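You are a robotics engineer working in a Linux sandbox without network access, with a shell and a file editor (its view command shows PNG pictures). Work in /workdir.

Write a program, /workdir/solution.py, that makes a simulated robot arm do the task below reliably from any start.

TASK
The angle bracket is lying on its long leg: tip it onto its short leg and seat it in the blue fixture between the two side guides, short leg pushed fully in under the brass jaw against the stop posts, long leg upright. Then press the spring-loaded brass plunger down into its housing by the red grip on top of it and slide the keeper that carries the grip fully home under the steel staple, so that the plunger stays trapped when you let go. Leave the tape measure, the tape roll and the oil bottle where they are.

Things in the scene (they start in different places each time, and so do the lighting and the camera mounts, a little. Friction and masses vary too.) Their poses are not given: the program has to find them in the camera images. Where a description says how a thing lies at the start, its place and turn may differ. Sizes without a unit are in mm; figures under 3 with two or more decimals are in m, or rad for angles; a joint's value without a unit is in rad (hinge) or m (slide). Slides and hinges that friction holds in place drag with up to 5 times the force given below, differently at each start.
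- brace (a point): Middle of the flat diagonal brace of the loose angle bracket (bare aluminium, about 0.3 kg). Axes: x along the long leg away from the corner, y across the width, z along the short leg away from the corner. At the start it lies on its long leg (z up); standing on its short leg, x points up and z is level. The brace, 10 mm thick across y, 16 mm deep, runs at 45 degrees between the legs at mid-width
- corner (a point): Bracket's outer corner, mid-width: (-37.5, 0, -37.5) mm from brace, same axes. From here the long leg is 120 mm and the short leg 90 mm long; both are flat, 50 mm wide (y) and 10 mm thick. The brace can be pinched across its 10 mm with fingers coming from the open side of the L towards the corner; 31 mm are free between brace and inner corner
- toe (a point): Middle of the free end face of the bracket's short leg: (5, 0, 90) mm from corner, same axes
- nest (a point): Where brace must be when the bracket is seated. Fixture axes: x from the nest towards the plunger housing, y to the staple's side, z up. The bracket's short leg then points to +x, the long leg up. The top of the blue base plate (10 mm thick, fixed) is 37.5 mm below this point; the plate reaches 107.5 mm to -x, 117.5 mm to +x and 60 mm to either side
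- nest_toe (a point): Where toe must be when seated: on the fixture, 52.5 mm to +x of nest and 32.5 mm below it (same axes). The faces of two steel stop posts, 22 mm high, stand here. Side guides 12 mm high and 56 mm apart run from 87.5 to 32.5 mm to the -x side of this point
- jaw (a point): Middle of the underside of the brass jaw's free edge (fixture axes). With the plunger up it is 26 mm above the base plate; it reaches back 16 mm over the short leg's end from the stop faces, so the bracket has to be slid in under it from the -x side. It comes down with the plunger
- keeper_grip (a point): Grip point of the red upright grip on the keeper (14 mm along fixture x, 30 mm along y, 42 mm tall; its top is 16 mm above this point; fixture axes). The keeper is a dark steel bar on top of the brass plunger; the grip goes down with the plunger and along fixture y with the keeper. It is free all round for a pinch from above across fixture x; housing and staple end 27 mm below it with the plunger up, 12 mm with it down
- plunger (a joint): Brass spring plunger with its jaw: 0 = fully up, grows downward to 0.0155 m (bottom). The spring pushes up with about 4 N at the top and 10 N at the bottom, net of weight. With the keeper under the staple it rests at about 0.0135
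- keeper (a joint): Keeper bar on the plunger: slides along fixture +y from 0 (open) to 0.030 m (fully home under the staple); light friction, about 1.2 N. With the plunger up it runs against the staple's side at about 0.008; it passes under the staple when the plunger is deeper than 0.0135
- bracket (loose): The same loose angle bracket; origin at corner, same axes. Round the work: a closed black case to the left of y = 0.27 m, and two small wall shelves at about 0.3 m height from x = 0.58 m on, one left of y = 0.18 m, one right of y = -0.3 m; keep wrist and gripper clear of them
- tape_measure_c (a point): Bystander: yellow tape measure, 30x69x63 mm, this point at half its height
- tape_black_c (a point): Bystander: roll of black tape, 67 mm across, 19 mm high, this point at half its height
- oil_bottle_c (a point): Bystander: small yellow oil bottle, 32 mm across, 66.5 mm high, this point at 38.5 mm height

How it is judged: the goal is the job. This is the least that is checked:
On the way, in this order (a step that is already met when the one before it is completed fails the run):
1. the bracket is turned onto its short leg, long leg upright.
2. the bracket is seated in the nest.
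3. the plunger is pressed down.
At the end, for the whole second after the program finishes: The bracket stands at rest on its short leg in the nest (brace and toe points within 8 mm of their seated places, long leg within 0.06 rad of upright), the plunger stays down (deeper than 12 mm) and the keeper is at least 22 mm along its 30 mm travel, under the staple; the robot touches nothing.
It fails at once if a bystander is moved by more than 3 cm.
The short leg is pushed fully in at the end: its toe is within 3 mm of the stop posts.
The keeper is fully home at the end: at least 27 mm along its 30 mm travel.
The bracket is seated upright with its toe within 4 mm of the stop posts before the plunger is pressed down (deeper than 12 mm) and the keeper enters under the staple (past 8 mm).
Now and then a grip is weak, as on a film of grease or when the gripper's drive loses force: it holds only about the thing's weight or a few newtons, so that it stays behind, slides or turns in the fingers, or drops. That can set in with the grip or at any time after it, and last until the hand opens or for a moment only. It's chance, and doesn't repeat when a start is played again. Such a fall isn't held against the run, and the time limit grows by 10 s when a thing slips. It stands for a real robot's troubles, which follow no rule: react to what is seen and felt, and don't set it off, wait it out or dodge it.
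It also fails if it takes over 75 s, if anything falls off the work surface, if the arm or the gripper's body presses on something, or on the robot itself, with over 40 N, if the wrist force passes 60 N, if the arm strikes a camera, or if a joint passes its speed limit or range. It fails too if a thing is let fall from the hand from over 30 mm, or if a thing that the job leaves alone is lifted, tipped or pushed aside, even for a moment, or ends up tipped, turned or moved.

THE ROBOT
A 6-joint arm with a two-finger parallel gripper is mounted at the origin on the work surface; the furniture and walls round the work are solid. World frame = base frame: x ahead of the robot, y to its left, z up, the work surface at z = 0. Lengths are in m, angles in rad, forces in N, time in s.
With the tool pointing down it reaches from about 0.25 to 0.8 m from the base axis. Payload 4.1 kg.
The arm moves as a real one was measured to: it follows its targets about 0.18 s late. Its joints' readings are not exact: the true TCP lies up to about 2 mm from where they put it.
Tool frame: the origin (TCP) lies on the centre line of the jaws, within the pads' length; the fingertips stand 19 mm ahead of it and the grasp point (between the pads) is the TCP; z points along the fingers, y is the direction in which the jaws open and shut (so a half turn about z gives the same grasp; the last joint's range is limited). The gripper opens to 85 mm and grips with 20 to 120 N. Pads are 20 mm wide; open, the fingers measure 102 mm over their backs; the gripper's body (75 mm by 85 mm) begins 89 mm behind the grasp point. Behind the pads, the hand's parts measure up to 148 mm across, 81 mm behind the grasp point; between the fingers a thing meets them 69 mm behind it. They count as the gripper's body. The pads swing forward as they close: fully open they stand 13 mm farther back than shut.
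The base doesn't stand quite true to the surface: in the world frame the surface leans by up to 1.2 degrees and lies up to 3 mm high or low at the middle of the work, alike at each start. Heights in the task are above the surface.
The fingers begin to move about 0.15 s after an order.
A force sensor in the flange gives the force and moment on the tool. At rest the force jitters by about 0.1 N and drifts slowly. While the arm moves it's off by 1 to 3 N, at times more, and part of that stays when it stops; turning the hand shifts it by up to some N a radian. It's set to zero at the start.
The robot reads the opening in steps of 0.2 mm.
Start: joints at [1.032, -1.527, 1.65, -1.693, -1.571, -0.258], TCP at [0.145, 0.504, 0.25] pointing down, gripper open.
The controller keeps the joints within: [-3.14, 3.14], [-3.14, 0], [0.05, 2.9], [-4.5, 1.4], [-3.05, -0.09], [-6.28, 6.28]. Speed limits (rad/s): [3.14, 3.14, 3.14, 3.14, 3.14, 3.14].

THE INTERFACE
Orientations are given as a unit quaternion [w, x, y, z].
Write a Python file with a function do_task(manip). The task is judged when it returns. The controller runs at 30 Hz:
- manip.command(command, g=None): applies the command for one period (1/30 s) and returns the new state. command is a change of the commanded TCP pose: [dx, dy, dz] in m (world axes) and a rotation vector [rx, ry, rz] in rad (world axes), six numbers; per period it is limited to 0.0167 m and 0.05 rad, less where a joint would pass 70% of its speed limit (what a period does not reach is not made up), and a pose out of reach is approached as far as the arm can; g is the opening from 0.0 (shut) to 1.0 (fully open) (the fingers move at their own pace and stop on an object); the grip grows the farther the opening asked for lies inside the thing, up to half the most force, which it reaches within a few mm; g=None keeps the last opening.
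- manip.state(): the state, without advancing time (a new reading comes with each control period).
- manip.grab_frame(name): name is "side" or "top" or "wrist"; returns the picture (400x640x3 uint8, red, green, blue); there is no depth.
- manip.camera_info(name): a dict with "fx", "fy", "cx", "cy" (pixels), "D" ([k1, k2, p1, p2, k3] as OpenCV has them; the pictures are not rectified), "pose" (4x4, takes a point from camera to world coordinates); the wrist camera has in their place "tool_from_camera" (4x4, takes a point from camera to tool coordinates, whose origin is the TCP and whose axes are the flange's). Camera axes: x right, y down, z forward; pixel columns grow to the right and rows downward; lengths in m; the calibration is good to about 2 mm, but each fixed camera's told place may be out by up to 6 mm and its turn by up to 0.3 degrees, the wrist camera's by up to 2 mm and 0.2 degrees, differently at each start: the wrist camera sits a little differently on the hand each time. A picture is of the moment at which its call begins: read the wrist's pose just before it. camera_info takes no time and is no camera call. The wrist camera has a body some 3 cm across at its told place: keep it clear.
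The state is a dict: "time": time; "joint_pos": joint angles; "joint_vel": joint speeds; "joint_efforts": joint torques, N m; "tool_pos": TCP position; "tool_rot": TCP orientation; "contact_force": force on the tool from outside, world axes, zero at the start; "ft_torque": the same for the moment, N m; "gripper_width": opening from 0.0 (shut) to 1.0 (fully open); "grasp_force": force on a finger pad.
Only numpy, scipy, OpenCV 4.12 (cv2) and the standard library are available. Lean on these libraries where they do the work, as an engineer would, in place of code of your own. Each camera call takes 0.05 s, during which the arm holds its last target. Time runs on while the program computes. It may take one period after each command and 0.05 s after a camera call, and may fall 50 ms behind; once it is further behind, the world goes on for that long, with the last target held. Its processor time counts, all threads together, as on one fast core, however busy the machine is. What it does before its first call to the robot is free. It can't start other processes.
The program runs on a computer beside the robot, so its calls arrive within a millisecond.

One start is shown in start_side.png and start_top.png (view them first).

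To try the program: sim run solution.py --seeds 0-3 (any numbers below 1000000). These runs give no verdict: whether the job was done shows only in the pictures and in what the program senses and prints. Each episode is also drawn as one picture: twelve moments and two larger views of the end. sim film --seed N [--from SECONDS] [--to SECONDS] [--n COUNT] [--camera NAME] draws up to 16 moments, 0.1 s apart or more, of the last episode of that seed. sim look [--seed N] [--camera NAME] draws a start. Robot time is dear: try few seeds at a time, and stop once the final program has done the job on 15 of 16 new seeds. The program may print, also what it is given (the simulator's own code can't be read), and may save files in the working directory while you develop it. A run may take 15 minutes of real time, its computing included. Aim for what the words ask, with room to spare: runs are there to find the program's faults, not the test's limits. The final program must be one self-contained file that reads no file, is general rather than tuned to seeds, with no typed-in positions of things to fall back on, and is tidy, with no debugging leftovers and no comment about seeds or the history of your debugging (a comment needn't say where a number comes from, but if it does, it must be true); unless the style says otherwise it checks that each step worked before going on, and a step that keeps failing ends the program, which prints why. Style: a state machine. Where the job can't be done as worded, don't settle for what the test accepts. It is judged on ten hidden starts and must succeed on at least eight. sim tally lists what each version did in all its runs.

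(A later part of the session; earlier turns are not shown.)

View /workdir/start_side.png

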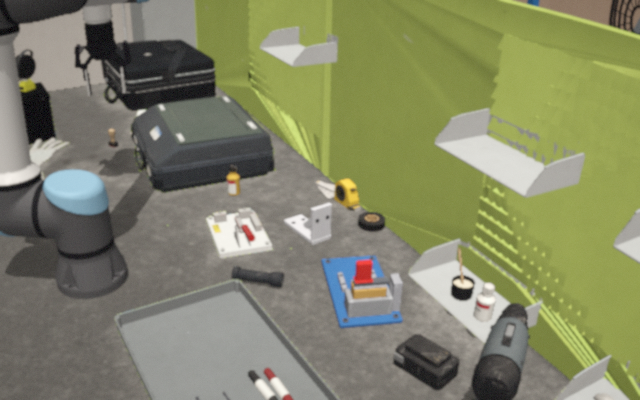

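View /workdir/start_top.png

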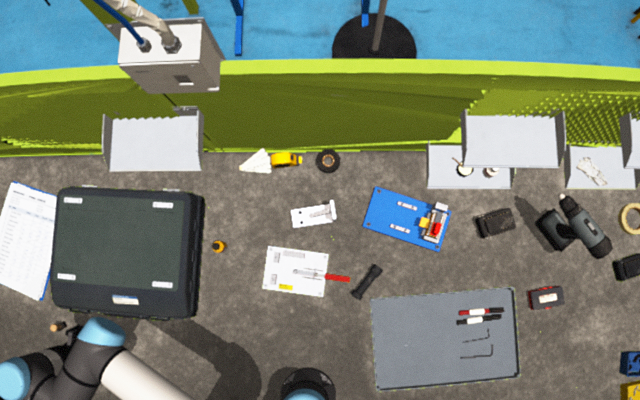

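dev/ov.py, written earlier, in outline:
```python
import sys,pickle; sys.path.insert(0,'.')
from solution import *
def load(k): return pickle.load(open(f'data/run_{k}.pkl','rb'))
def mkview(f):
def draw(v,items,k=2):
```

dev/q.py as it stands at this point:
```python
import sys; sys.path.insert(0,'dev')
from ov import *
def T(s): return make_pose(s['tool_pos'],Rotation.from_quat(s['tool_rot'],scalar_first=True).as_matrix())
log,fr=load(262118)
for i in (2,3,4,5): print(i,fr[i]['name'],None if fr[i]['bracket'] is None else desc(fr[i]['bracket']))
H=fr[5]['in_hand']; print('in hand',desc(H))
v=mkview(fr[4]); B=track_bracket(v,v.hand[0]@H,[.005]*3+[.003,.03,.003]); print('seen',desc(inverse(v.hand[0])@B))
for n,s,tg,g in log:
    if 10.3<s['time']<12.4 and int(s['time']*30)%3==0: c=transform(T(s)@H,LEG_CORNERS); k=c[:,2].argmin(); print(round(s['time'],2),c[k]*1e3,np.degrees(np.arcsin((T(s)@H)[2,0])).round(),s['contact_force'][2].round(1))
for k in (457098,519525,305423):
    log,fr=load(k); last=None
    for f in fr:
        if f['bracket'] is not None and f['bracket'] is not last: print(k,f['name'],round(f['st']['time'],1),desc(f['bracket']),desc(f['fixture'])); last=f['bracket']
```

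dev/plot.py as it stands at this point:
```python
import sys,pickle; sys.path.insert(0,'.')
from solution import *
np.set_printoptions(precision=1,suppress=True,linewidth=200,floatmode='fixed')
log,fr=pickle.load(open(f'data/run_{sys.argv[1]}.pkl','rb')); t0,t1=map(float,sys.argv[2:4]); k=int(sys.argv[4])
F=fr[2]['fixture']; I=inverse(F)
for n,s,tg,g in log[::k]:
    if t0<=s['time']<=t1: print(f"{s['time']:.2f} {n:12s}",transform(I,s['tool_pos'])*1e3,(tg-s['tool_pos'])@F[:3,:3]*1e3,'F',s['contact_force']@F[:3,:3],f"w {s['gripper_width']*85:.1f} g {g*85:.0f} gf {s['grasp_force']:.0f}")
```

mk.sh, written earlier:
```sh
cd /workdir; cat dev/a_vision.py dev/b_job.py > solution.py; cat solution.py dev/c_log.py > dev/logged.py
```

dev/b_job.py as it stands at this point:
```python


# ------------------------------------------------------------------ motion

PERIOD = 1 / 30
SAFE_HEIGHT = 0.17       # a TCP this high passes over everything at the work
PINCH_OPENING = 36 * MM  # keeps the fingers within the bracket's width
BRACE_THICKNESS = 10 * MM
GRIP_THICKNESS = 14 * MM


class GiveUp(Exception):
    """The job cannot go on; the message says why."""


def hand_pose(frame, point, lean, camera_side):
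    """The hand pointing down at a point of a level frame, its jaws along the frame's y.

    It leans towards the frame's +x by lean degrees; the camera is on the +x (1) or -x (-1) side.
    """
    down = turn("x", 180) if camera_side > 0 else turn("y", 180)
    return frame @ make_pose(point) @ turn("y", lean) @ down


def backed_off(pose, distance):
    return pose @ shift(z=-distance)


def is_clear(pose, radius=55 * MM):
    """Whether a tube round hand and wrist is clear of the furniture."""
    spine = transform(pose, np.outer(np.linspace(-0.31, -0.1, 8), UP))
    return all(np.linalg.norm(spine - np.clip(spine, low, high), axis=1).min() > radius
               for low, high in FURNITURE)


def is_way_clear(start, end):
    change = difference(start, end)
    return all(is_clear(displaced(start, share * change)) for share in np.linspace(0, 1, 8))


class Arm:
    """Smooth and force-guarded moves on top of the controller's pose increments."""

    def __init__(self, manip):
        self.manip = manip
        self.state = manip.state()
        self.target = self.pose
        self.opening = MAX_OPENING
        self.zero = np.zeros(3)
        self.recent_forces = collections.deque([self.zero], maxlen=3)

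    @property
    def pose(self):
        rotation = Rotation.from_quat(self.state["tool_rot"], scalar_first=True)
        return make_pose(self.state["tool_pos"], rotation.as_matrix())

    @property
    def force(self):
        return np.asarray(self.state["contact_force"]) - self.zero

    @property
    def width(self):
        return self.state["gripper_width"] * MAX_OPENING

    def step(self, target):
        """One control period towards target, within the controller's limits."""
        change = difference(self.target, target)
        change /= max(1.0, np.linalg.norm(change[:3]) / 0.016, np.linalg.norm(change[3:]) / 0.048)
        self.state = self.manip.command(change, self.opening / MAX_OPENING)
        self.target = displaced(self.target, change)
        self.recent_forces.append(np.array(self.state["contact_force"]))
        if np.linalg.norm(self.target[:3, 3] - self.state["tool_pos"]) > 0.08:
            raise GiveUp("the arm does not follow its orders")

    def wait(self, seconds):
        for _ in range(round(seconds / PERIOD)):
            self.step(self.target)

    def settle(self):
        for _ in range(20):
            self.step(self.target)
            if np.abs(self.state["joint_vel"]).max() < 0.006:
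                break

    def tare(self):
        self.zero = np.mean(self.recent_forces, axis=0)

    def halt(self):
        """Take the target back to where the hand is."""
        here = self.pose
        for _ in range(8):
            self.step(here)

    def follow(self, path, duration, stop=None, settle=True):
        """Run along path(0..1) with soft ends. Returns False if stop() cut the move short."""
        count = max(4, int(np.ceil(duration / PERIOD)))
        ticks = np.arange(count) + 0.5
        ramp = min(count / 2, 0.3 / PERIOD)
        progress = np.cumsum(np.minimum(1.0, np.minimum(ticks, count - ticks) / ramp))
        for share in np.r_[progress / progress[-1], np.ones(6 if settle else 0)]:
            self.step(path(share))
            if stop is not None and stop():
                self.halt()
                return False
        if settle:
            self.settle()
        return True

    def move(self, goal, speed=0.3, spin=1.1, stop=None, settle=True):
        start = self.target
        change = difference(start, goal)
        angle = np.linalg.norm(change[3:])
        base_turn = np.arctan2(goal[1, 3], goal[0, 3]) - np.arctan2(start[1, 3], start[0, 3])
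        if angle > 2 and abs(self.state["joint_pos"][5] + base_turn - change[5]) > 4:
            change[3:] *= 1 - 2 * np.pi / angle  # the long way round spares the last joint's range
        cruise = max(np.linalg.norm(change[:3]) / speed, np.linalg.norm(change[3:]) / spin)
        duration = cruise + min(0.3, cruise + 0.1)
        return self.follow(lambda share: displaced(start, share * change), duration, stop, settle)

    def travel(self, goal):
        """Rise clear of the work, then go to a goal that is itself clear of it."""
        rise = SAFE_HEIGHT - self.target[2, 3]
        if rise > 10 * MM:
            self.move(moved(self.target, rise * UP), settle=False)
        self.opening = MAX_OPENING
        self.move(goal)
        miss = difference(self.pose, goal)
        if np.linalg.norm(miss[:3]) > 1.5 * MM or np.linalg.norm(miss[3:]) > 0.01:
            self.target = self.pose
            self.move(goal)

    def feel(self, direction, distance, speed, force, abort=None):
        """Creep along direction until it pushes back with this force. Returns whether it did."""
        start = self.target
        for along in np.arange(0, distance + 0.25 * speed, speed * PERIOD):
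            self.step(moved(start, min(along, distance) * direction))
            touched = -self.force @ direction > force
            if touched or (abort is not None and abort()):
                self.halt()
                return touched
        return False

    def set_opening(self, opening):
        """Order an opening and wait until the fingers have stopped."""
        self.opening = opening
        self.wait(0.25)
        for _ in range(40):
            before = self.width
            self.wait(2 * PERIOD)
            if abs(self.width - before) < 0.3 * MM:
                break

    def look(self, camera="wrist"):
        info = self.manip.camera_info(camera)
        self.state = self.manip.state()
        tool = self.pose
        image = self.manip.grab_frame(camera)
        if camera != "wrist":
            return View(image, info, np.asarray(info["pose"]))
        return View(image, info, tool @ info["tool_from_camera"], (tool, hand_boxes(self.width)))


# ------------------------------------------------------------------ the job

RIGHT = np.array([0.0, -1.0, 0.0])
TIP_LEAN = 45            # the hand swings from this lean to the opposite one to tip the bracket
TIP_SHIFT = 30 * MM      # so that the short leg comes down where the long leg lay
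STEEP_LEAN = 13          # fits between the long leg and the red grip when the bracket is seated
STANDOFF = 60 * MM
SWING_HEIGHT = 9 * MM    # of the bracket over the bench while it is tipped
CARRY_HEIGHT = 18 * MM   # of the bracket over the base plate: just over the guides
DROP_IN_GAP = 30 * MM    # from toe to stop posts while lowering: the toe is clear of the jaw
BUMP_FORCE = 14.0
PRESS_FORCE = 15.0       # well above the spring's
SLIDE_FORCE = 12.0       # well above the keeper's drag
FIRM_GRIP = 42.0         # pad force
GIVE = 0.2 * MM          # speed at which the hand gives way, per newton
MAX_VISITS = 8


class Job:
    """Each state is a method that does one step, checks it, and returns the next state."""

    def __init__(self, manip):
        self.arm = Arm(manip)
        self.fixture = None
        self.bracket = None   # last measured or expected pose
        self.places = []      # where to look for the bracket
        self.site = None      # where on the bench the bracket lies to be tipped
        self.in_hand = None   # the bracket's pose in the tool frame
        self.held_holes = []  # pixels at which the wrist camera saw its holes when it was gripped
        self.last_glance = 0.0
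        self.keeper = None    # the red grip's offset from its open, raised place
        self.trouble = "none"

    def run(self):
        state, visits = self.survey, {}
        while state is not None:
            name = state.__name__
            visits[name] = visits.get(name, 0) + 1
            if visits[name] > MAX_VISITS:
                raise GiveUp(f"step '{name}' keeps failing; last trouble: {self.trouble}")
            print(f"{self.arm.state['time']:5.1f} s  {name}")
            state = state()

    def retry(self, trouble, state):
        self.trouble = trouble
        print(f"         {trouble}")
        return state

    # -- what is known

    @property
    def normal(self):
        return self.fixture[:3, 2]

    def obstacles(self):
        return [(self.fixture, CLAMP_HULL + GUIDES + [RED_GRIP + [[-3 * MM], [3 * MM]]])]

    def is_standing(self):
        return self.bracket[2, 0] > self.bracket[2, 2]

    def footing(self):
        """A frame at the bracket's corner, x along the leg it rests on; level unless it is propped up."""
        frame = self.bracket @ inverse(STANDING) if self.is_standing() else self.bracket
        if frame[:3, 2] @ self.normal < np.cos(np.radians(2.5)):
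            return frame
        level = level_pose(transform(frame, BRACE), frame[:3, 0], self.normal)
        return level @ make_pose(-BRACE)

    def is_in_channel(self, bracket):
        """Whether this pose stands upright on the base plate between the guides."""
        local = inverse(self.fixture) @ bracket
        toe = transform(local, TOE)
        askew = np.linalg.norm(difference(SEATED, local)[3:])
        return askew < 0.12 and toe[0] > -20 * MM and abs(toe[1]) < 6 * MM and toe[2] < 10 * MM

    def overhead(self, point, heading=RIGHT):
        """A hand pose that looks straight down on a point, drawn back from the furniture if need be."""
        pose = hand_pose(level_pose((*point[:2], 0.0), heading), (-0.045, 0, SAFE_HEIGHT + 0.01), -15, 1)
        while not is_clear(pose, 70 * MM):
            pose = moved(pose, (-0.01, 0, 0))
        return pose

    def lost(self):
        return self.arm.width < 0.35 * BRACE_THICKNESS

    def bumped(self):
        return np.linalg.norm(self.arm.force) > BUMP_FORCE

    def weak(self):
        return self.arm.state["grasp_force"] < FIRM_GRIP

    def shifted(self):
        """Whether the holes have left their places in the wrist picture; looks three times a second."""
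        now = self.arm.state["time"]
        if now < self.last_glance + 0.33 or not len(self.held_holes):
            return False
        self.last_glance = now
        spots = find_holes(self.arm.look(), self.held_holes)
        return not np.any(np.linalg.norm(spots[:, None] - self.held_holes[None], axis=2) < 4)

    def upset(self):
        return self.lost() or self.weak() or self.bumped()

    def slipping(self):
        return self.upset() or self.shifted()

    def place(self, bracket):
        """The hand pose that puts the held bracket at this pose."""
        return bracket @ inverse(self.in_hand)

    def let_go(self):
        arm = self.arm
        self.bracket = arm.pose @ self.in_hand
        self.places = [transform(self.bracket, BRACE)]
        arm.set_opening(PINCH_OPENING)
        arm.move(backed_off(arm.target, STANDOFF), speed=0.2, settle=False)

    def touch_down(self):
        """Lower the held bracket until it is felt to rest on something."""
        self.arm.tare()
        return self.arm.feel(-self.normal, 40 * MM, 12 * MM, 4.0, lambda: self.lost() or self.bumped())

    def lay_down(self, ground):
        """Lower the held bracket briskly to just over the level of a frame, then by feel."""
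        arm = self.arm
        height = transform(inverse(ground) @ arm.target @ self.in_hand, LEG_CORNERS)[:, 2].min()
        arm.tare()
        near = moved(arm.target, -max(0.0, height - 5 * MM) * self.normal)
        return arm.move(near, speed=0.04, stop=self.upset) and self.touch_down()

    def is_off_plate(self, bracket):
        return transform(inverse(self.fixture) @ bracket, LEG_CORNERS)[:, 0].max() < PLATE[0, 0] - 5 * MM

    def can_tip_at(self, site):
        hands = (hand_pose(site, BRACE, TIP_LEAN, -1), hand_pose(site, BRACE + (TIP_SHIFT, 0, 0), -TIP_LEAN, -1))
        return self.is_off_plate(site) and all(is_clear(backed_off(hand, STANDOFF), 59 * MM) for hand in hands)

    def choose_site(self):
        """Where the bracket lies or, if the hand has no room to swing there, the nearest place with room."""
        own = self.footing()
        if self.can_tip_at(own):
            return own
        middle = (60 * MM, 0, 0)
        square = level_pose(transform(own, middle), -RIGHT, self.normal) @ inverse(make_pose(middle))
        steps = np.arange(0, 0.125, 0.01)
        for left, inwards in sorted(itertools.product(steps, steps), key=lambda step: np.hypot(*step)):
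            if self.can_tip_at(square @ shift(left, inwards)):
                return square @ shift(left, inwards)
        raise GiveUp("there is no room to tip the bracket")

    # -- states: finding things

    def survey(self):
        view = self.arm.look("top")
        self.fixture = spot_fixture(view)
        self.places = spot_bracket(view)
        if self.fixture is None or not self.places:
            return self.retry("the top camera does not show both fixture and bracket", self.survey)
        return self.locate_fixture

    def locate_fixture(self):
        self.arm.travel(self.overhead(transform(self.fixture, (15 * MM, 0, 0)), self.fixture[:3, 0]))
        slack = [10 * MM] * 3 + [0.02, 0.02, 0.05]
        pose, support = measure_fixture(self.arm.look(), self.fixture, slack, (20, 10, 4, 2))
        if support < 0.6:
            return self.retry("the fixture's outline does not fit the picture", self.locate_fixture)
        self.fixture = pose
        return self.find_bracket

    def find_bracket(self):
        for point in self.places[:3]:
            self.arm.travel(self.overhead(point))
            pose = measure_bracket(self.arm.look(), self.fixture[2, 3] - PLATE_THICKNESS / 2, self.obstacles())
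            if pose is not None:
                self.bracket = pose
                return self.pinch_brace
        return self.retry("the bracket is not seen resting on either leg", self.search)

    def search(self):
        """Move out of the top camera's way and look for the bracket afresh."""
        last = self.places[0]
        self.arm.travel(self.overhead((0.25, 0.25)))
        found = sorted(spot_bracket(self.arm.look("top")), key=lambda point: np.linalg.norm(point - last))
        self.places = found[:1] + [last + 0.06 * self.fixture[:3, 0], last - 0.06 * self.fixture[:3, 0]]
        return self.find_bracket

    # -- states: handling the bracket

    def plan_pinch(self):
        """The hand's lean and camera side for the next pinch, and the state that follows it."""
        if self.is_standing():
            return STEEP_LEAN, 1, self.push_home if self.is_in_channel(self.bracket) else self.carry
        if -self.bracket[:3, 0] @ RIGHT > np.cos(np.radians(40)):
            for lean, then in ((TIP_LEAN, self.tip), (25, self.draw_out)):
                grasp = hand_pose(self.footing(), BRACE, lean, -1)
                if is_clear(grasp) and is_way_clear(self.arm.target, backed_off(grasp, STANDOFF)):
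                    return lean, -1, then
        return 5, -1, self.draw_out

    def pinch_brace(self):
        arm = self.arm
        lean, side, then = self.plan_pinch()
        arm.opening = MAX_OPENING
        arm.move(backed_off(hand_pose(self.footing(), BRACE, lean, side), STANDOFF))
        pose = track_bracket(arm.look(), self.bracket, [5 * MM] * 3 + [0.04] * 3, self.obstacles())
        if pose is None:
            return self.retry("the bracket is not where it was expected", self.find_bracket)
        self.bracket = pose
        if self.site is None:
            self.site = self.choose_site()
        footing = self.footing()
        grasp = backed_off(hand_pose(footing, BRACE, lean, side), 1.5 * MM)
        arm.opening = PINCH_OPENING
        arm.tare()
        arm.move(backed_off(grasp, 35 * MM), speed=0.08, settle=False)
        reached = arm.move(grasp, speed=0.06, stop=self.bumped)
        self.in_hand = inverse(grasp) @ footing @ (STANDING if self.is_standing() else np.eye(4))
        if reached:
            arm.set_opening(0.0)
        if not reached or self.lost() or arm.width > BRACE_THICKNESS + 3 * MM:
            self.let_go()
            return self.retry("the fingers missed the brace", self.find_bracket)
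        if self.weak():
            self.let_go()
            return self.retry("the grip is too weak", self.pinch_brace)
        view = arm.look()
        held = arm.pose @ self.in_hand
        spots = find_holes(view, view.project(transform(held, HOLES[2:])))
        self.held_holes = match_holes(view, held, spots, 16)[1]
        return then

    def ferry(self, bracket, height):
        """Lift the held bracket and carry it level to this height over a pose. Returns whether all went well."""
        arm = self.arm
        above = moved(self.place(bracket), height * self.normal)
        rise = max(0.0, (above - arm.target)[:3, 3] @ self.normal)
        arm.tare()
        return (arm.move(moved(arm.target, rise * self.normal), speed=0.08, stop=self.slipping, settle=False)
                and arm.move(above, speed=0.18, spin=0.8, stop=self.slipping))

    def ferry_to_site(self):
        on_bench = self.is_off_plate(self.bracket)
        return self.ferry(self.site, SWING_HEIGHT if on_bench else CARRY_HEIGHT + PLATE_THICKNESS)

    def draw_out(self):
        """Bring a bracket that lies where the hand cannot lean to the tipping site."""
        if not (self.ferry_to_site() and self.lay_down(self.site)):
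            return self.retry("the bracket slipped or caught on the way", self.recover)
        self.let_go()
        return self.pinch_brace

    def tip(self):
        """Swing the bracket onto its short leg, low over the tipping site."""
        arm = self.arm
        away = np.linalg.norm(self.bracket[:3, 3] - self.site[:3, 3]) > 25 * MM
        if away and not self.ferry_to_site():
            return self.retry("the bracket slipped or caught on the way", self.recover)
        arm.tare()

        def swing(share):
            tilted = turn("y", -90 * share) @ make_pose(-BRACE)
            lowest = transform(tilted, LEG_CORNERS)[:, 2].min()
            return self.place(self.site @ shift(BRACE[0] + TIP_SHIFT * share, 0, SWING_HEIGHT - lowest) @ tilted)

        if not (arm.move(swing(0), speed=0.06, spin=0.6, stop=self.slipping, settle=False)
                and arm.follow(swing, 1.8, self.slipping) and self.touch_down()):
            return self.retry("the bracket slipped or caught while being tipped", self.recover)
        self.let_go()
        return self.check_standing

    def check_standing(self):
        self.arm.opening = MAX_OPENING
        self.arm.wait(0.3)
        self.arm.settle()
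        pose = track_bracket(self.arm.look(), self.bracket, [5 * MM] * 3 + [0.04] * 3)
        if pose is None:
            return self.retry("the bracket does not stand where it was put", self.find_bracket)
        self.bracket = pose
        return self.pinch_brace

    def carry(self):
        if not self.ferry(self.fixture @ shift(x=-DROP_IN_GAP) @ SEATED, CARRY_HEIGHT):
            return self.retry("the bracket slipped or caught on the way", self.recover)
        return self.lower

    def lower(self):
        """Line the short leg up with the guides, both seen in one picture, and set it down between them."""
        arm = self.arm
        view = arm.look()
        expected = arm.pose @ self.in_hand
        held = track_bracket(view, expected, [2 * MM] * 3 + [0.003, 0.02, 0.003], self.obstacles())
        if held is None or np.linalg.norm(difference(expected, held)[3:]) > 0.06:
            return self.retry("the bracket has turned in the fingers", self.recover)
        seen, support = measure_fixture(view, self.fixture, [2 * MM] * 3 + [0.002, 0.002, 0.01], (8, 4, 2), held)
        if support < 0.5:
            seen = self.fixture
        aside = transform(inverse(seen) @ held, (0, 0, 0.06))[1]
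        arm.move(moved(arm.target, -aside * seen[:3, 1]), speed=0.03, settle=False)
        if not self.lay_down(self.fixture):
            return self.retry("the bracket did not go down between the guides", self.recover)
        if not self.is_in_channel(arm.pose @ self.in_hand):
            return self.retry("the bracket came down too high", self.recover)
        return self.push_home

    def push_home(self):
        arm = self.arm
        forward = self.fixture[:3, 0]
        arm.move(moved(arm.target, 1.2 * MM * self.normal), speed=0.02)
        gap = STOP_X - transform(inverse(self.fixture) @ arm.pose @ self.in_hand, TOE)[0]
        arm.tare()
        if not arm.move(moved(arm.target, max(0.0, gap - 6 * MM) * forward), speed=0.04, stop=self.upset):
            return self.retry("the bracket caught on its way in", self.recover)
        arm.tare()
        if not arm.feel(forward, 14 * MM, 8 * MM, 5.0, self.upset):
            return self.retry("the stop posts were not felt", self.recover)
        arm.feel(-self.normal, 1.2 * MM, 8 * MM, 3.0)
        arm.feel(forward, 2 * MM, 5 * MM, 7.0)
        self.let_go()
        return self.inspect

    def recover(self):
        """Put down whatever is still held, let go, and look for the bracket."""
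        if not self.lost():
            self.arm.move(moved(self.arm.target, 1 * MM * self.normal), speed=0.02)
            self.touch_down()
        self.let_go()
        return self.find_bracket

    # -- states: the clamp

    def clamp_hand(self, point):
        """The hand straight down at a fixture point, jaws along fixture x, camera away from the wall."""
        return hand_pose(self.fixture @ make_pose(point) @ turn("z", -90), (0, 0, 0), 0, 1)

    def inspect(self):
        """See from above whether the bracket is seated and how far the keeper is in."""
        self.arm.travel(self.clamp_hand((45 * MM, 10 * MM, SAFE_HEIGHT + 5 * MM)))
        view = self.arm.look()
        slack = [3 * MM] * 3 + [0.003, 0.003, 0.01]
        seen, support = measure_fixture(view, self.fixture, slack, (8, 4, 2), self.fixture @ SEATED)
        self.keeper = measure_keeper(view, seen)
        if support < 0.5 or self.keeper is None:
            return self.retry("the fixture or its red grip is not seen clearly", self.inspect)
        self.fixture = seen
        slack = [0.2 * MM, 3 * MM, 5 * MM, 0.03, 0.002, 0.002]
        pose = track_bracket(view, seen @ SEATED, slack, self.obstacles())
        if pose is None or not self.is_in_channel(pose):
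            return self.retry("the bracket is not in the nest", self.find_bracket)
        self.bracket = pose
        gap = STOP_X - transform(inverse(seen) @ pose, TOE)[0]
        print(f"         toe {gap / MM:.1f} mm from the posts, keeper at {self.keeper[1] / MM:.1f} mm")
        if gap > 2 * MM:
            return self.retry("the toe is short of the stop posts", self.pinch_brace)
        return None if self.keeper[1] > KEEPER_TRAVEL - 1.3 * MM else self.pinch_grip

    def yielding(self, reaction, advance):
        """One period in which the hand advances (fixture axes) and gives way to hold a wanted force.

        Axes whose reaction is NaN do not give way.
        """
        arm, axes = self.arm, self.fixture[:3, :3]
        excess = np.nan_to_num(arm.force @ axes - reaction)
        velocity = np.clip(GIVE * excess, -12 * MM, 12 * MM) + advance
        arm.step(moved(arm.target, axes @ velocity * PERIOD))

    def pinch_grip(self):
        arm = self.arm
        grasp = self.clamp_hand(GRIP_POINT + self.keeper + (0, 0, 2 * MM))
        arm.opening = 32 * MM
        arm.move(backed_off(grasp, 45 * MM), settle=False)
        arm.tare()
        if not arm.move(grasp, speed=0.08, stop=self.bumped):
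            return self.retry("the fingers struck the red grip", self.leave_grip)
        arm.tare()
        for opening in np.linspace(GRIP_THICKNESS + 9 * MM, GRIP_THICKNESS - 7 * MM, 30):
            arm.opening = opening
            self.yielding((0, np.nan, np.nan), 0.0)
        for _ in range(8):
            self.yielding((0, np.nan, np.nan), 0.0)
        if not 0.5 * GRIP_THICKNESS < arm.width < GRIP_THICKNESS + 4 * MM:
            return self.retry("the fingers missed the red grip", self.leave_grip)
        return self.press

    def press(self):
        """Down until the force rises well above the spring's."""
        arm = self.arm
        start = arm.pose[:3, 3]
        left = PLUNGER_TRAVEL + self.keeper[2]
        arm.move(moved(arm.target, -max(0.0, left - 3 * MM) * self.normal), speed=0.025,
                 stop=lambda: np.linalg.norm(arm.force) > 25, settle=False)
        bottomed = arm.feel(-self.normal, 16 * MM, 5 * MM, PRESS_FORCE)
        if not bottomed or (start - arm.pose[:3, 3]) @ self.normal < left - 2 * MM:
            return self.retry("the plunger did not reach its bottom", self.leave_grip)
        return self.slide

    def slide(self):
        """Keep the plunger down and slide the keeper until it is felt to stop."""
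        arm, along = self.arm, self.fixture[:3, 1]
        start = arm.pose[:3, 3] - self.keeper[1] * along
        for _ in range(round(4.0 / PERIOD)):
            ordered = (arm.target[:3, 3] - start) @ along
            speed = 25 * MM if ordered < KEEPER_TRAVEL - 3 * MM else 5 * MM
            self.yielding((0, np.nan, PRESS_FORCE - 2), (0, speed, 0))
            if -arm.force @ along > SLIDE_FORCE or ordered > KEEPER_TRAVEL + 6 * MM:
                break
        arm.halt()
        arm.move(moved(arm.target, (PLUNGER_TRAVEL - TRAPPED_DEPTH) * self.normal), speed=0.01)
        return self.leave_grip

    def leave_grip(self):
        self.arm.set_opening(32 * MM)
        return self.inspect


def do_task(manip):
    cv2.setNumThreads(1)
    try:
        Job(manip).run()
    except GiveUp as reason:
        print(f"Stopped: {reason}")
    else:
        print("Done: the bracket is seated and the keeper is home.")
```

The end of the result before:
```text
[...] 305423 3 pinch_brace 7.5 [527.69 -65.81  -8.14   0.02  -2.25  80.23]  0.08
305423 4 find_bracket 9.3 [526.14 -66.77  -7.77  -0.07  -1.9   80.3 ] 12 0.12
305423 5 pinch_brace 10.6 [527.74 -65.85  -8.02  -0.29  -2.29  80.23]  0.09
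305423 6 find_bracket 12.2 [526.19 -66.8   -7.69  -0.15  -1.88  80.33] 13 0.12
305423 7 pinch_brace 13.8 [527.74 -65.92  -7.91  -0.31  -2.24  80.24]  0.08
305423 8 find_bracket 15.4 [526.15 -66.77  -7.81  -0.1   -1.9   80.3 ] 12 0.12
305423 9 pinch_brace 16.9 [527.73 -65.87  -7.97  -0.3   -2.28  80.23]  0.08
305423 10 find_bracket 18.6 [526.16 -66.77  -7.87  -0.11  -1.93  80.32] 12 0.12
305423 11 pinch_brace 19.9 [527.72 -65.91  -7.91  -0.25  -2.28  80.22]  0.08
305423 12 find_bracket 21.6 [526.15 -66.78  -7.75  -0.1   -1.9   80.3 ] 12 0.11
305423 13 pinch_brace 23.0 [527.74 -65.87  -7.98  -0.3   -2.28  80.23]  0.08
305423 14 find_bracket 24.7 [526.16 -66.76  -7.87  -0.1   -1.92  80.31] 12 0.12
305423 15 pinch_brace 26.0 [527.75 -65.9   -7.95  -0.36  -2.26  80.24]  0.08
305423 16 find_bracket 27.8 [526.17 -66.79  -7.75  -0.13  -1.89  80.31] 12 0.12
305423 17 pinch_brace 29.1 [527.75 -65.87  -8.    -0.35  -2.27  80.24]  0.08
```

```bash
cd /workdir; sed -i 's/slack = \[10 \* MM\] \* 3 + \[0.02, 0.02, 0.05\]/slack = [20 * MM] * 3 + [0.1] * 3/; s/np.radians(2.5)/np.radians(3)/; s/axis=2) < 4)/axis=2) < 3)/' dev/b_job.py; rm dev/EAGER; sh dev/mk.sh; sim run dev/logged.py --seeds 2-7
```

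```text
seed 2: ran (53.27 s, 2.63 s of it while the program computed)
  peaks (forces smoothed over 0.04 s; joint_speed as a share of its limit): {'wrist_N': 17.26, 'joint_speed': 0.36}
  printed:
      0.0 s  survey
      0.0 s  locate_fixture
      4.0 s  find_bracket
      6.0 s  pinch_brace
      9.6 s  draw_out
     13.6 s  pinch_brace
     17.2 s  tip
     22.2 s  check_standing
     22.6 s  pinch_brace
             the bracket is not where it was expected
     24.0 s  find_bracket
             the bracket is not seen resting on either leg
     25.9 s  search
     28.3 s  find_bracket
     30.4 s  pinch_brace
     34.4 s  carry
     37.7 s  lower
     39.8 s  push_home
     45.0 s  inspect
             the fixture or its red grip is not seen clearly
     47.8 s  inspect
             the fixture or its red grip is not seen clearly
     48.4 s  inspect
             the fixture or its red grip is not seen clearly
     48.9 s  inspect
             the fixture or its red grip is not seen clearly
     49.5 s  inspect
             the fixture or its red grip is not seen clearly
     50.0 s  inspect
             the fixture or its red grip is not seen clearly
     50.5 s  inspect
             the fixture or its red grip is not seen clearly
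     51.1 s  inspect
             the fixture or its red grip is not seen clearly
    Stopped: step 'inspect' keeps failing; last trouble: the fixture or its red grip is not seen clearly
    log 305423 normal [-0.0048 -0.0052  1.    ]
seed 3: stopped at 75.00 s: out of time (75.0 s, 1.9 s of it while the program computed)
  peaks (forces smoothed over 0.04 s; joint_speed as a share of its limit): {'wrist_N': 12.51, 'joint_speed': 0.36}
  printed:
      0.0 s  survey
      0.0 s  locate_fixture
      3.8 s  find_bracket
      5.9 s  pinch_brace
      9.6 s  draw_out
             the bracket slipped or caught on the way
     10.0 s  recover
     12.1 s  find_bracket
     13.7 s  pinch_brace
     17.4 s  draw_out
     21.4 s  pinch_brace
     25.0 s  tip
     30.1 s  check_standing
     30.5 s  pinch_brace
     34.4 s  carry
     38.1 s  lower
     40.1 s  push_home
     45.3 s  inspect
             toe 2.7 mm from the posts, keeper at 4.1 mm
             the toe is short of the stop posts
     48.1 s  pinch_brace
     53.0 s  push_home
     56.8 s  inspect
             toe 2.4 mm from the posts, keeper at 4.0 mm
             the toe is short of the stop posts
     59.6 s  pinch_brace
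     64.5 s  push_home
     68.4 s  inspect
             toe 2.2 mm from the posts, keeper at 4.0 mm
             the toe is short of the stop posts
     71.2 s  pinch_brace
    log 519525 normal [-0.0144 -0.0242  0.9996]
seed 4: ran (75.2 s, 2.6 s of it while the program computed)
  peaks (forces smoothed over 0.04 s; joint_speed as a share of its limit): {'wrist_N': 26.66, 'joint_speed': 0.36}
  printed:
      0.0 s  survey
      0.0 s  locate_fixture
      3.8 s  find_bracket
      5.6 s  pinch_brace
      9.6 s  draw_out
     13.5 s  pinch_brace
     17.1 s  tip
     22.3 s  check_standing
     22.7 s  pinch_brace
     26.6 s  carry
             the bracket slipped or caught on the way
     27.0 s  recover
     29.5 s  find_bracket
     31.4 s  pinch_brace
     35.3 s  carry
     38.4 s  lower
     40.4 s  push_home
     45.5 s  inspect
             the fixture or its red grip is not seen clearly
     48.3 s  inspect
             the fixture or its red grip is not seen clearly
     48.8 s  inspect
             the fixture or its red grip is not seen clearly
     49.3 s  inspect
             the fixture or its red grip is not seen clearly
     49.9 s  inspect
             the fixture or its red grip is not seen clearly
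     50.4 s  inspect
             toe 0.1 mm from the posts, keeper at 1.3 mm
     50.9 s  pinch_grip
     54.1 s  press
     56.1 s  slide
     58.8 s  leave_grip
     59.2 s  inspect
             toe 0.2 mm from the posts, keeper at 23.5 mm
     60.5 s  pinch_grip
     63.8 s  press
     64.9 s  slide
     66.1 s  leave_grip
     66.5 s  inspect
             toe 0.2 mm from the posts, keeper at 23.0 mm
     67.8 s  pinch_grip
     71.2 s  press
     72.3 s  slide
     73.5 s  leave_grip
    Stopped: step 'inspect' keeps failing; last trouble: the fixture or its red grip is not seen clearly
    log 369978 normal [-0.0089 -0.0125  0.9999]
seed 5: ran (38.57 s, 2.48 s of it while the program computed)
  peaks (forces smoothed over 0.04 s; joint_speed as a share of its limit): {'wrist_N': 14.65, 'joint_speed': 0.36}
  printed:
      0.0 s  survey
      0.0 s  locate_fixture
      3.5 s  find_bracket
      5.3 s  pinch_brace
      9.7 s  tip
     15.5 s  check_standing
     15.9 s  pinch_brace
     19.8 s  carry
     22.7 s  lower
     24.6 s  push_home
     30.1 s  inspect
             the fixture or its red grip is not seen clearly
     32.9 s  inspect
             the fixture or its red grip is not seen clearly
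     33.5 s  inspect
             the fixture or its red grip is not seen clearly
     34.0 s  inspect
             the fixture or its red grip is not seen clearly
     34.7 s  inspect
             the fixture or its red grip is not seen clearly
     35.2 s  inspect
             the fixture or its red grip is not seen clearly
     35.7 s  inspect
             the fixture or its red grip is not seen clearly
     36.4 s  inspect
             the fixture or its red grip is not seen clearly
    Stopped: step 'inspect' keeps failing; last trouble: the fixture or its red grip is not seen clearly
    log 748315 normal [ 9.0e-04 -3.2e-03  1.0e+00]
seed 6: stopped at 75.00 s: out of time (75.0 s, 1.82 s of it while the program computed)
  peaks (forces smoothed over 0.04 s; joint_speed as a share of its limit): {'wrist_N': 11.32, 'joint_speed': 0.36}
  printed:
      0.0 s  survey
      0.0 s  locate_fixture
      3.9 s  find_bracket
      5.9 s  pinch_brace
     10.1 s  draw_out
     13.9 s  pinch_brace
     17.9 s  tip
     23.0 s  check_standing
     23.4 s  pinch_brace
     27.3 s  carry
     31.0 s  lower
     33.0 s  push_home
     38.0 s  inspect
             toe 3.1 mm from the posts, keeper at 5.3 mm
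             the toe is short of the stop posts
     40.9 s  pinch_brace
     45.7 s  push_home
     49.5 s  inspect
             toe 3.1 mm from the posts, keeper at 5.1 mm
             the toe is short of the stop posts
     52.3 s  pinch_brace
     57.2 s  push_home
     61.0 s  inspect
             toe 2.9 mm from the posts, keeper at 4.9 mm
             the toe is short of the stop posts
     63.8 s  pinch_brace
     68.6 s  push_home
     72.4 s  inspect
    log 579667 normal [-0.019  -0.0264  0.9995]
seed 7: ran (65.93 s, 2.25 s of it while the program computed)
  peaks (forces smoothed over 0.04 s; joint_speed as a share of its limit): {'wrist_N': 22.26, 'joint_speed': 0.39}
  printed:
      0.0 s  survey
      0.0 s  locate_fixture
      3.9 s  find_bracket
      5.7 s  pinch_brace
      9.8 s  tip
     15.3 s  check_standing
     15.7 s  pinch_brace
     19.6 s  carry
     22.9 s  lower
             the bracket came down too high
     24.6 s  recover
     26.6 s  find_bracket
     28.6 s  pinch_brace
     32.9 s  push_home
     38.0 s  inspect
             toe 2.2 mm from the posts, keeper at 2.5 mm
             the toe is short of the stop posts
     40.8 s  pinch_brace
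     45.6 s  push_home
     49.3 s  inspect
             toe 1.9 mm from the posts, keeper at 2.5 mm
     52.1 s  pinch_grip
     55.4 s  press
     57.4 s  slide
     60.1 s  leave_grip
     60.5 s  inspect
             the fixture or its red grip is not seen clearly
     61.8 s  inspect
             the fixture or its red grip is not seen clearly
     62.3 s  inspect
             the fixture or its red grip is not seen clearly
     62.9 s  inspect
             the fixture or its red grip is not seen clearly
     63.4 s  inspect
             the fixture or its red grip is not seen clearly
     63.9 s  inspect
             the fixture or its red grip is not seen clearly
    Stopped: step 'inspect' keeps failing; last trouble: the fixture or its red grip is not seen clearly
    log 814487 normal [-0.0168 -0.0242  0.9996]
seed 2 drawn, picture: /workdir/pics/film_41_2.png
seed 3 drawn, picture: /workdir/pics/film_41_3.png
seed 4 drawn, picture: /workdir/pics/film_41_4.png
seed 5 drawn, picture: /workdir/pics/film_41_5.png
seed 6 drawn, picture: /workdir/pics/film_41_6.png
seed 7 drawn, picture: /workdir/pics/film_41_7.png
6 run
```

```bash
cd /workdir; cat > dev/q.py <<'E'
import sys; sys.path.insert(0,'dev')
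from ov import *
K=(262118,457098,305423,519525,369978,748315,579667,814487)
ims=[];D={}
for k in K:
    log,fr=load(k); ins=[f for f in fr if f['name']=='inspect']
    for tag,f in (('loc',fr[1]),('low',[f for f in fr if f['name']=='lower'][0]),('ins',ins[0])):
        v=mkview(f); F=fr[2]['fixture']; rgb=v.image.astype(np.float32); lin=rgb[...,2]-rgb[...,0]; lin2=rgb[...,2]-rgb[...,1]; sh=v.share(2)
        blk=[(None,CLAMP_HULL+[RED_GRIP+[[-.004],[.004]]])]
        if tag!='loc': blk.append((F@SEATED if tag=='ins' else v.hand[0]@f['in_hand'],[l+[[-.003],[.003]] for l in LEGS]))
        for nm,parts in dict(sh_pg=[(sh,22,[PLATE],blk),(-sh,22,GUIDES,blk)],sh_p=[(sh,22,[PLATE],blk)],lin_p=[(lin,15,[PLATE],blk)],lin_pg=[(lin,15,[PLATE],blk),(-lin,15,GUIDES,blk)]).items():
            P,s=fit_model(v,F,parts,[.02]*3+[.1]*3,(6,3,2)); D.setdefault((tag,nm),[]).append(np.r_[P[:2,2]*57.3,P[2,3]*1e3,s])
    for f in (ins[0],ins[-1]):
        v=mkview(f); ims.append(np.vstack([v.image[70:270,200:420,::-1],np.repeat(np.clip(v.share(0)[70:270,200:420,None],0,255).astype(np.uint8),3,2)]))
for k,x in D.items(): x=np.array(x); print(k,x.mean(0),x.std(0))
cv2.imwrite('m.png',np.vstack([np.hstack(ims[:8]),np.hstack(ims[8:])]))
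E
python3 dev/q.py
```

View /workdir/m.png

```text
('loc', 'sh_pg') [-0.93 -1.17  2.56  0.98] [0.49 0.55 0.98 0.01]
('loc', 'sh_p') [-0.81 -0.86  2.29  1.  ] [0.49 0.26 0.95 0.  ]
('loc', 'lin_p') [-0.77 -0.76  1.13  1.  ] [0.46 0.32 0.88 0.01]
('loc', 'lin_pg') [-1.21 -1.26  1.88  0.97] [0.58 0.61 0.84 0.01]
('low', 'sh_pg') [-0.58 -0.87  2.78  0.99] [0.09 0.1  0.83 0.01]
('low', 'sh_p') [-0.7  -0.75  2.67  1.  ] [0.3  0.12 0.85 0.  ]
('low', 'lin_p') [-0.76 -0.88  2.25  1.  ] [0.32 0.13 0.86 0.  ]
('low', 'lin_pg') [-0.74 -0.91  2.37  0.98] [0.3  0.22 0.75 0.03]
('ins', 'sh_pg') [-0.55 -1.05  2.97  1.  ] [0.11 0.19 0.78 0.  ]
('ins', 'sh_p') [-0.49 -1.15  2.95  0.99] [0.11 0.23 0.77 0.  ]
('ins', 'lin_p') [-0.66 -1.82  1.74  1.  ] [0.28 0.31 0.8  0.01]
('ins', 'lin_pg') [-0.62 -1.49  1.97  0.99] [0.19 0.24 0.74 0.  ]
```

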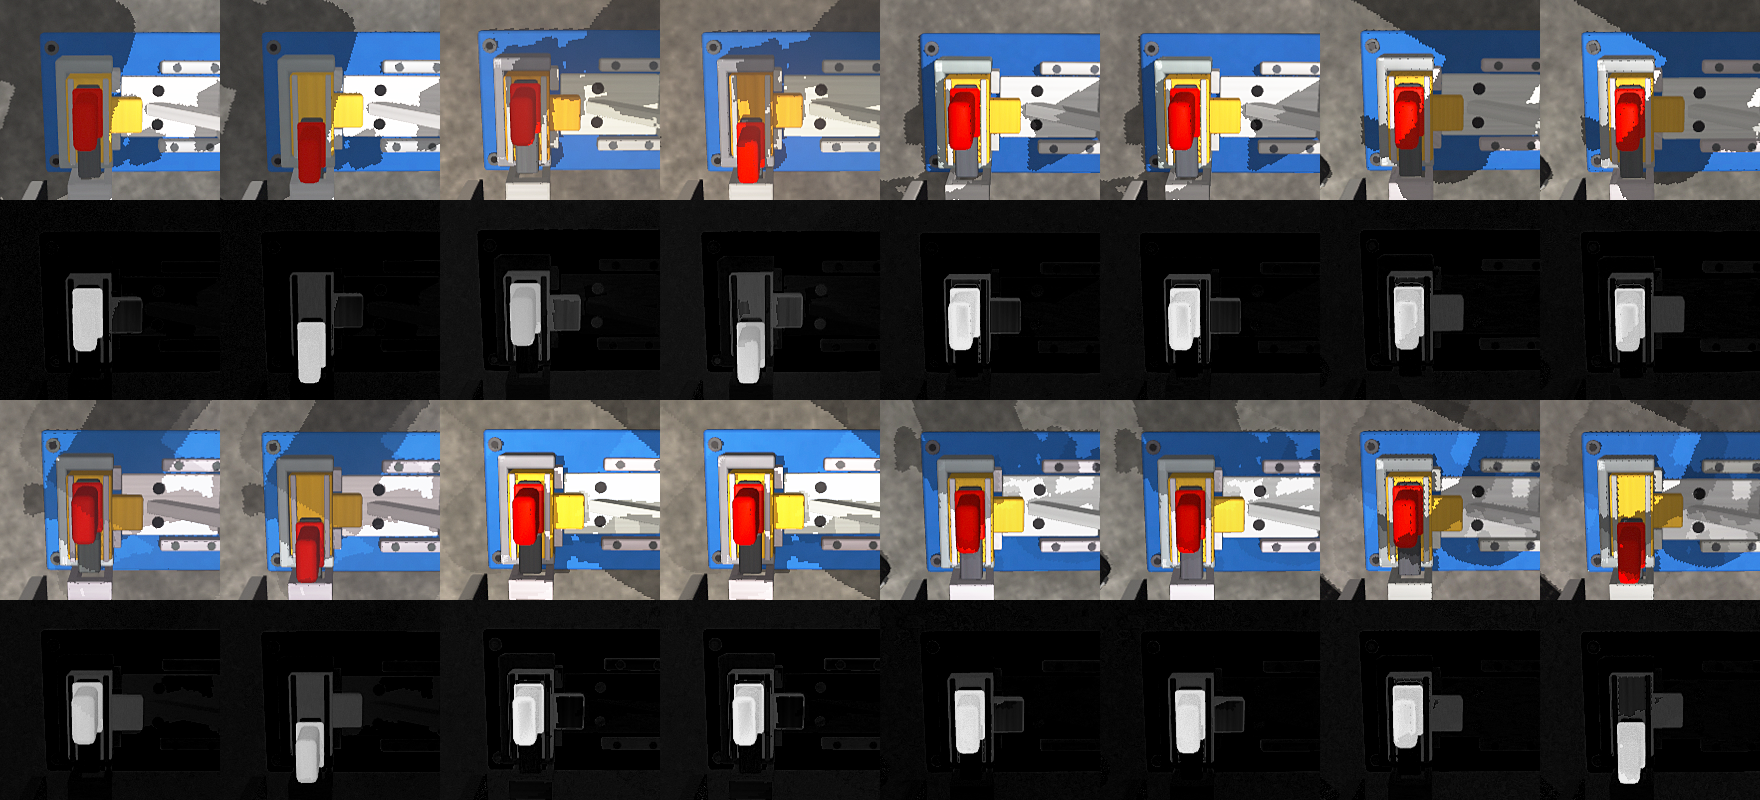

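```bash
cd /workdir; cat > dev/q.py <<'E'
import sys; sys.path.insert(0,'dev')
from ov import *
K=(262118,457098,305423,519525,369978,748315,579667,814487)
for k in K:
    log,fr=load(k); ins=[f for f in fr if f['name']=='inspect']; last=-9
    for f in ins:
        if f['st']['time']-last<2: last=f['st']['time']; continue
        last=f['st']['time']; v=mkview(f); F,s=measure_fixture(v,f['fixture'],[.005]*3+[.05]*3,(8,4,2),f['fixture']@SEATED); out=[]
        for d in (0,.0135):
            for c,ax,l,w in blobs(v,v.share(0)>110,transform(F,GRIP_POINT)[2]-d-.005):
                p=transform(inverse(F),c)-GRIP_POINT
                if abs(p[0])<.012: out.append((p[1]*1e3,l*1e3,w*1e3))
        ob=[(F,CLAMP_HULL+GUIDES+[RED_GRIP])]
        B=track_bracket(v,F@SEATED,[.2*MM,3*MM,5*MM,.03,.03,.03],ob)
        h,px=match_holes(v,F@SEATED,find_holes(v),10); hs=[transform(inverse(F),v.unproject([p],transform(F@SEATED,hh)[2])[0])[0]*1e3 for hh,p in zip(h,px) if hh[0]<.05]
        print(k,round(last),np.array(out).ravel(),'gap',52.5-transform(inverse(F)@B,TOE)[0]*1e3 if B is not None else None,22.5-np.array(hs),difference(SEATED,inverse(F)@B)[3:]*57.3)
E
python3 dev/q.py; python3 dev/plot.py 814487 22.8 25 2;python3 dev/plot.py 579667 35 37.4 2
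```

```text
262118 44 [ 5.24 40.97 19.15  8.6  43.11 20.15] gap 1.1309376307404477 [1.07 1.35] [ 0.05 -0.63 -0.57]
262118 54 [28.41 41.24 18.03 32.81 43.39 18.97] gap 1.0901044940338451 [1.06 1.24] [ 0.01 -0.53 -0.23]
457098 68 [ 3.64 40.65 19.25  6.81 42.78 20.26] gap 1.9012768054986111 [1.76 2.05] [-0.2  -0.24 -0.36]
457098 78 [28.28 41.69 17.84 32.73 43.86 18.77] gap 1.9075234411250008 [1.71 2.01] [ 0.04 -0.21 -0.22]
305423 48 [ 4.46 40.42 20.03  7.77 42.52 21.07] gap 0.8031074529426334 [0.99 0.65] [ 0.04 -0.45  0.09]
519525 48 [ 6.27 41.33 18.52  9.49 43.5  19.49] gap 0.6525157291170203 [0.59 0.74] [-0.22 -0.2  -0.4 ]
519525 60 [ 5.8  41.46 18.5   9.14 43.63 19.47] gap 0.6636421044258469 [0.71 0.75] [ 0.05 -0.38 -0.21]
519525 71 [ 5.66 40.76 18.56  8.96 42.89 19.53] gap 0.5752851325600332 [0.64 0.66] [-0.17 -0.35  0.07]
369978 48 [ 3.38 39.93 19.65  6.41 42.01 20.68] gap 0.2984157818806068 [0.33 0.29] [-0.14 -0.32 -0.01]
369978 61 [28.64 41.82 17.91 33.07 43.99 18.84] gap 0.3178717153021964 [0.39 0.32] [-0.04 -0.45  0.08]
369978 68 [28.11 41.68 17.85 32.57 43.85 18.78] gap 0.1921101603493227 [0.21 0.14] [ 0.17 -0.19 -0.  ]
748315 33 [ 5.67 40.7  19.74  8.67 42.82 20.77] gap 0.6476391837592743 [0.71 0.43] [ 0.24 -0.03  0.59]
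579667 41 [ 6.73 41.57 18.56 10.23 43.75 19.53] gap 0.7663616733145702 [0.72 0.89] [ 0.05 -0.37 -0.35]
579667 52 [ 6.34 41.71 18.88  9.86 43.89 19.87] gap 1.006501841574078 [0.84 1.32] [ 0.16 -0.54 -0.62]
579667 64 [ 6.4  40.87 18.37  9.86 43.01 19.33] gap 0.8255789540185745 [0.75 1.02] [ 0.22 -0.49 -0.24]
814487 41 [ 4.31 40.63 18.7   7.53 42.76 19.67] gap 0.672765650677654 [0.6  0.86] [-0.18 -0.43 -0.25]
814487 52 [ 4.3  40.73 18.87  7.54 42.85 19.85] gap 0.5818139831317879 [0.61 0.72] [-0.12 -0.5   0.06]
814487 62 [28.45 41.94 17.75 32.93 44.13 18.68] gap 0.4850829176620195 [0.43 0.67] [-0.08 -0.36 -0.11]
22.86 carry        [-29.9  -0.3  56.7] [0.3 0.3 0.3] F [ 2.6 -2.1 -3.4] w 6.4 g 0 gf 60
23.12 lower        [-29.7  -0.2  56.7] [0.0 0.1 0.2] F [ 2.8 -2.2 -3.2] w 6.4 g 0 gf 60
23.19 lower        [-29.7  -0.3  56.7] [ 0.0 -0.4  0.2] F [ 2.5 -2.2 -3.3] w 6.4 g 0 gf 60
23.26 lower        [-29.7  -0.5  56.7] [ 0.0 -0.4  0.2] F [ 2.9 -2.0 -3.3] w 6.4 g 0 gf 60
23.32 lower        [-29.7  -0.8  56.7] [ 0.0 -0.2 -0.0] F [ 2.9 -2.0 -3.6] w 6.4 g 0 gf 60
23.39 lower        [-29.7  -0.9  56.6] [ 0.0 -0.0 -0.7] F [ 3.0 -2.3 -3.4] w 6.4 g 0 gf 60
23.46 lower        [-29.7  -1.0  56.1] [ 0.0  0.1 -1.7] F [ 2.9 -2.5 -3.5] w 6.4 g 0 gf 60
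23.52 lower        [-29.7  -1.0  55.2] [ 0.0  0.1 -2.8] F [ 2.8 -2.2 -3.6] w 6.4 g 0 gf 60
23.59 lower        [-29.7  -1.1  53.7] [ 0.0  0.1 -3.9] F [ 2.7 -2.0 -3.0] w 6.4 g 0 gf 60
23.66 lower        [-29.7  -1.1  51.8] [ 0.0  0.1 -4.3] F [ 3.2 -1.7 -2.9] w 6.4 g 0 gf 60
23.73 lower        [-29.7  -1.1  49.7] [ 0.0  0.2 -4.0] F [ 2.9 -2.0 -3.0] w 6.4 g 0 gf 60
23.79 lower        [-29.7  -1.1  47.8] [ 0.0  0.2 -3.2] F [ 3.0 -2.2 -3.5] w 6.4 g 0 gf 60
23.86 lower        [-29.7  -1.2  46.2] [ 0.0  0.2 -2.1] F [ 2.8 -2.1 -3.9] w 6.4 g 0 gf 60
23.93 lower        [-29.7  -1.2  45.1] [ 0.0  0.2 -1.1] F [ 3.1 -2.2 -3.7] w 6.4 g 0 gf 60
23.99 lower        [-29.7  -1.1  44.4] [ 0.0  0.2 -0.5] F [ 3.4 -2.2 -1.3] w 6.4 g 0 gf 60
24.06 lower        [-29.6  -1.0  44.2] [-0.0  0.1 -0.3] F [ 3.6 -2.8  1.2] w 6.4 g 0 gf 61
24.12 lower        [-29.6  -0.9  44.2] [-0.0  0.0 -0.2] F [ 3.7 -3.2  2.2] w 6.4 g 0 gf 61
24.19 lower        [-29.6  -0.9  44.2] [-0.1 -0.0 -0.2] F [ 3.6 -3.1  2.7] w 6.4 g 0 gf 61
24.26 lower        [-29.6  -0.9  44.1] [-0.1 -0.1 -0.9] F [ 3.9 -3.3  4.1] w 6.4 g 0 gf 61
24.32 lower        [-29.5  -0.7  43.9] [-0.1 -0.2 -1.5] F [ 4.4 -3.6  7.8] w 6.4 g 0 gf 61
24.39 lower        [-29.5  -0.6  43.8] [-0.1 -0.2  0.2] F [ 3.9 -4.1  8.0] w 6.4 g 0 gf 61
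24.46 lower        [-29.6  -0.7  44.0] [-0.0 -0.1  0.0] F [ 3.2 -3.2  4.8] w 6.4 g 0 gf 61
24.52 lower        [-29.6  -0.7  44.0] [ 0.0 -0.1 -0.0] F [ 3.0 -2.8  3.4] w 6.4 g 0 gf 61
24.59 recover      [-29.6  -0.7  44.1] [ 0.0 -0.1 -0.1] F [ 2.7 -2.8  2.6] w 6.4 g 0 gf 61
24.66 recover      [-29.6  -0.7  44.1] [ 0.1 -0.1  0.0] F [ 2.8 -2.6  2.3] w 6.4 g 0 gf 61
24.73 recover      [-29.6  -0.8  44.2] [ 0.1 -0.0  0.5] F [ 2.7 -2.6  1.0] w 6.4 g 0 gf 61
24.79 recover      [-29.7  -0.9  44.3] [0.1 0.1 0.6] F [ 2.5 -2.1 -0.9] w 6.4 g 0 gf 60
24.86 recover      [-29.6  -0.9  44.5] [0.1 0.1 0.5] F [ 2.8 -2.1 -2.3] w 6.4 g 0 gf 60
24.93 recover      [-29.6  -1.0  44.6] [0.0 0.2 0.4] F [ 3.1 -1.8 -3.2] w 6.4 g 0 gf 60
24.99 recover      [-29.6  -1.0  44.7] [0.0 0.2 0.3] F [ 3.1 -2.0 -3.1] w 6.4 g 0 gf 60
35.02 push_home    [-4.4 -0.6 40.4] [1.1 0.2 0.2] F [ 5.0 -0.5 -3.3] w 6.6 g 0 gf 61
35.08 push_home    [-3.8 -0.6 40.4] [1.1 0.2 0.2] F [ 5.0 -0.4 -3.3] w 6.6 g 0 gf 61
35.15 push_home    [-3.3 -0.6 40.4] [1.2 0.2 0.2] F [ 4.6 -0.5 -3.4] w 6.6 g 0 gf 61
35.22 push_home    [-2.8 -0.6 40.4] [1.2 0.2 0.2] F [ 4.6 -0.5 -3.3] w 6.6 g 0 gf 61
35.28 push_home    [-2.3 -0.6 40.4] [1.2 0.2 0.2] F [ 4.8 -0.8 -3.4] w 6.6 g 0 gf 61
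35.35 push_home    [-1.7 -0.6 40.4] [1.2 0.2 0.2] F [ 4.6 -0.5 -3.6] w 6.6 g 0 gf 61
35.42 push_home    [-1.2 -0.6 40.4] [1.2 0.2 0.2] F [ 4.7 -0.5 -3.5] w 6.6 g 0 gf 61
35.48 push_home    [-0.8 -0.5 40.4] [1.3 0.2 0.2] F [ 2.2 -0.1 -3.0] w 6.6 g 0 gf 61
35.55 push_home    [-0.6 -0.5 40.5] [1.6 0.2 0.2] F [-1.0 -0.6 -1.4] w 6.6 g 0 gf 61
35.62 push_home    [-0.5 -0.5 40.5] [-0.1 -0.0 -0.0] F [-3.2 -0.8 -0.1] w 6.6 g 0 gf 61
35.68 push_home    [-0.7 -0.5 40.5] [ 0.1 -0.0 -0.0] F [-0.8 -0.2 -1.1] w 6.6 g 0 gf 61
35.75 push_home    [-0.8 -0.5 40.4] [0.2 0.0 0.0] F [ 0.6  0.2 -1.6] w 6.6 g 0 gf 61
35.82 push_home    [-0.8 -0.5 40.4] [0.3 0.0 0.1] F [ 1.5  0.3 -2.0] w 6.6 g 0 gf 61
35.88 push_home    [-0.9 -0.5 40.4] [0.3 0.0 0.1] F [ 2.1  0.4 -1.9] w 6.6 g 0 gf 61
35.95 push_home    [-0.9 -0.5 40.3] [ 0.3  0.0 -0.4] F [ 1.9  0.1 -1.4] w 6.6 g 0 gf 61
36.02 push_home    [-0.9 -0.5 40.2] [ 0.3 -0.0 -0.8] F [ 1.1 -0.2  0.9] w 6.6 g 0 gf 61
36.08 push_home    [-1.0 -0.4 40.0] [ 0.1 -0.1  0.2] F [ 0.6 -0.8  3.6] w 6.6 g 0 gf 62
36.15 push_home    [-1.0 -0.4 40.1] [ 0.1 -0.1  0.1] F [ 2.3 -0.7  1.6] w 6.6 g 0 gf 61
36.22 push_home    [-1.0 -0.5 40.1] [ 0.1 -0.0  0.1] F [ 2.8 -0.5  0.5] w 6.6 g 0 gf 61
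36.28 push_home    [-1.1 -0.5 40.1] [ 0.1 -0.0  0.0] F [ 3.3 -0.5 -0.3] w 6.6 g 0 gf 61
36.35 push_home    [-1.1 -0.5 40.2] [0.1 0.0 0.0] F [ 3.5 -0.4 -0.4] w 6.6 g 0 gf 61
36.42 push_home    [-1.0 -0.5 40.2] [0.4 0.0 0.0] F [ 3.3 -0.4 -0.4] w 6.6 g 0 gf 61
36.48 push_home    [-0.9 -0.5 40.2] [0.6 0.0 0.0] F [ 2.7 -0.6  0.0] w 6.6 g 0 gf 61
36.55 push_home    [-0.8 -0.5 40.2] [ 0.9 -0.0 -0.0] F [ 1.2 -0.4  0.5] w 6.6 g 0 gf 61
36.62 push_home    [-0.8 -0.5 40.2] [ 1.1 -0.0 -0.0] F [-0.6 -0.5  1.6] w 6.6 g 0 gf 61
36.68 push_home    [-0.7 -0.5 40.3] [ 1.4 -0.0 -0.1] F [-2.5 -0.8  2.5] w 6.6 g 0 gf 61
36.75 push_home    [-0.6 -0.5 40.3] [-0.0 -0.0 -0.0] F [-3.7 -0.8  3.0] w 6.6 g 0 gf 61
36.82 push_home    [-0.8 -0.5 40.3] [ 0.1 -0.0 -0.0] F [-1.0 -0.4  1.5] w 6.6 g 0 gf 61
36.88 push_home    [-0.9 -0.5 40.3] [ 0.2 -0.0 -0.0] F [ 0.5 -0.4  0.3] w 6.6 g 0 gf 61
36.95 push_home    [-0.9 -0.5 40.3] [ 0.2 -0.0 -0.0] F [ 1.3 -0.1  0.0] w 6.6 g 0 gf 61
37.02 push_home    [-0.9 -0.5 40.3] [ 0.2  0.0 -0.0] F [ 2.2 -0.1  0.0] w 6.6 g 36 gf 61
37.08 push_home    [-0.9 -0.5 40.3] [ 0.3  0.0 -0.0] F [ 2.1 -0.3 -0.1] w 6.6 g 36 gf 61
37.15 push_home    [-0.8 -0.6 40.2] [0.2 0.1 0.1] F [ 5.4 -0.1 -0.5] w 12.7 g 36 gf 0
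37.22 push_home    [-0.7 -0.5 40.3] [0.0 0.0 0.0] F [ 5.0 -0.4 -0.6] w 22.6 g 36 gf 0
37.28 push_home    [-0.7 -0.5 40.3] [-0.0  0.0 -0.0] F [ 5.0 -0.4 -0.7] w 32.6 g 36 gf 0
37.35 push_home    [-0.7 -0.5 40.3] [ 0.0  0.0 -0.0] F [ 4.9 -0.3 -0.7] w 35.9 g 36 gf 0
```

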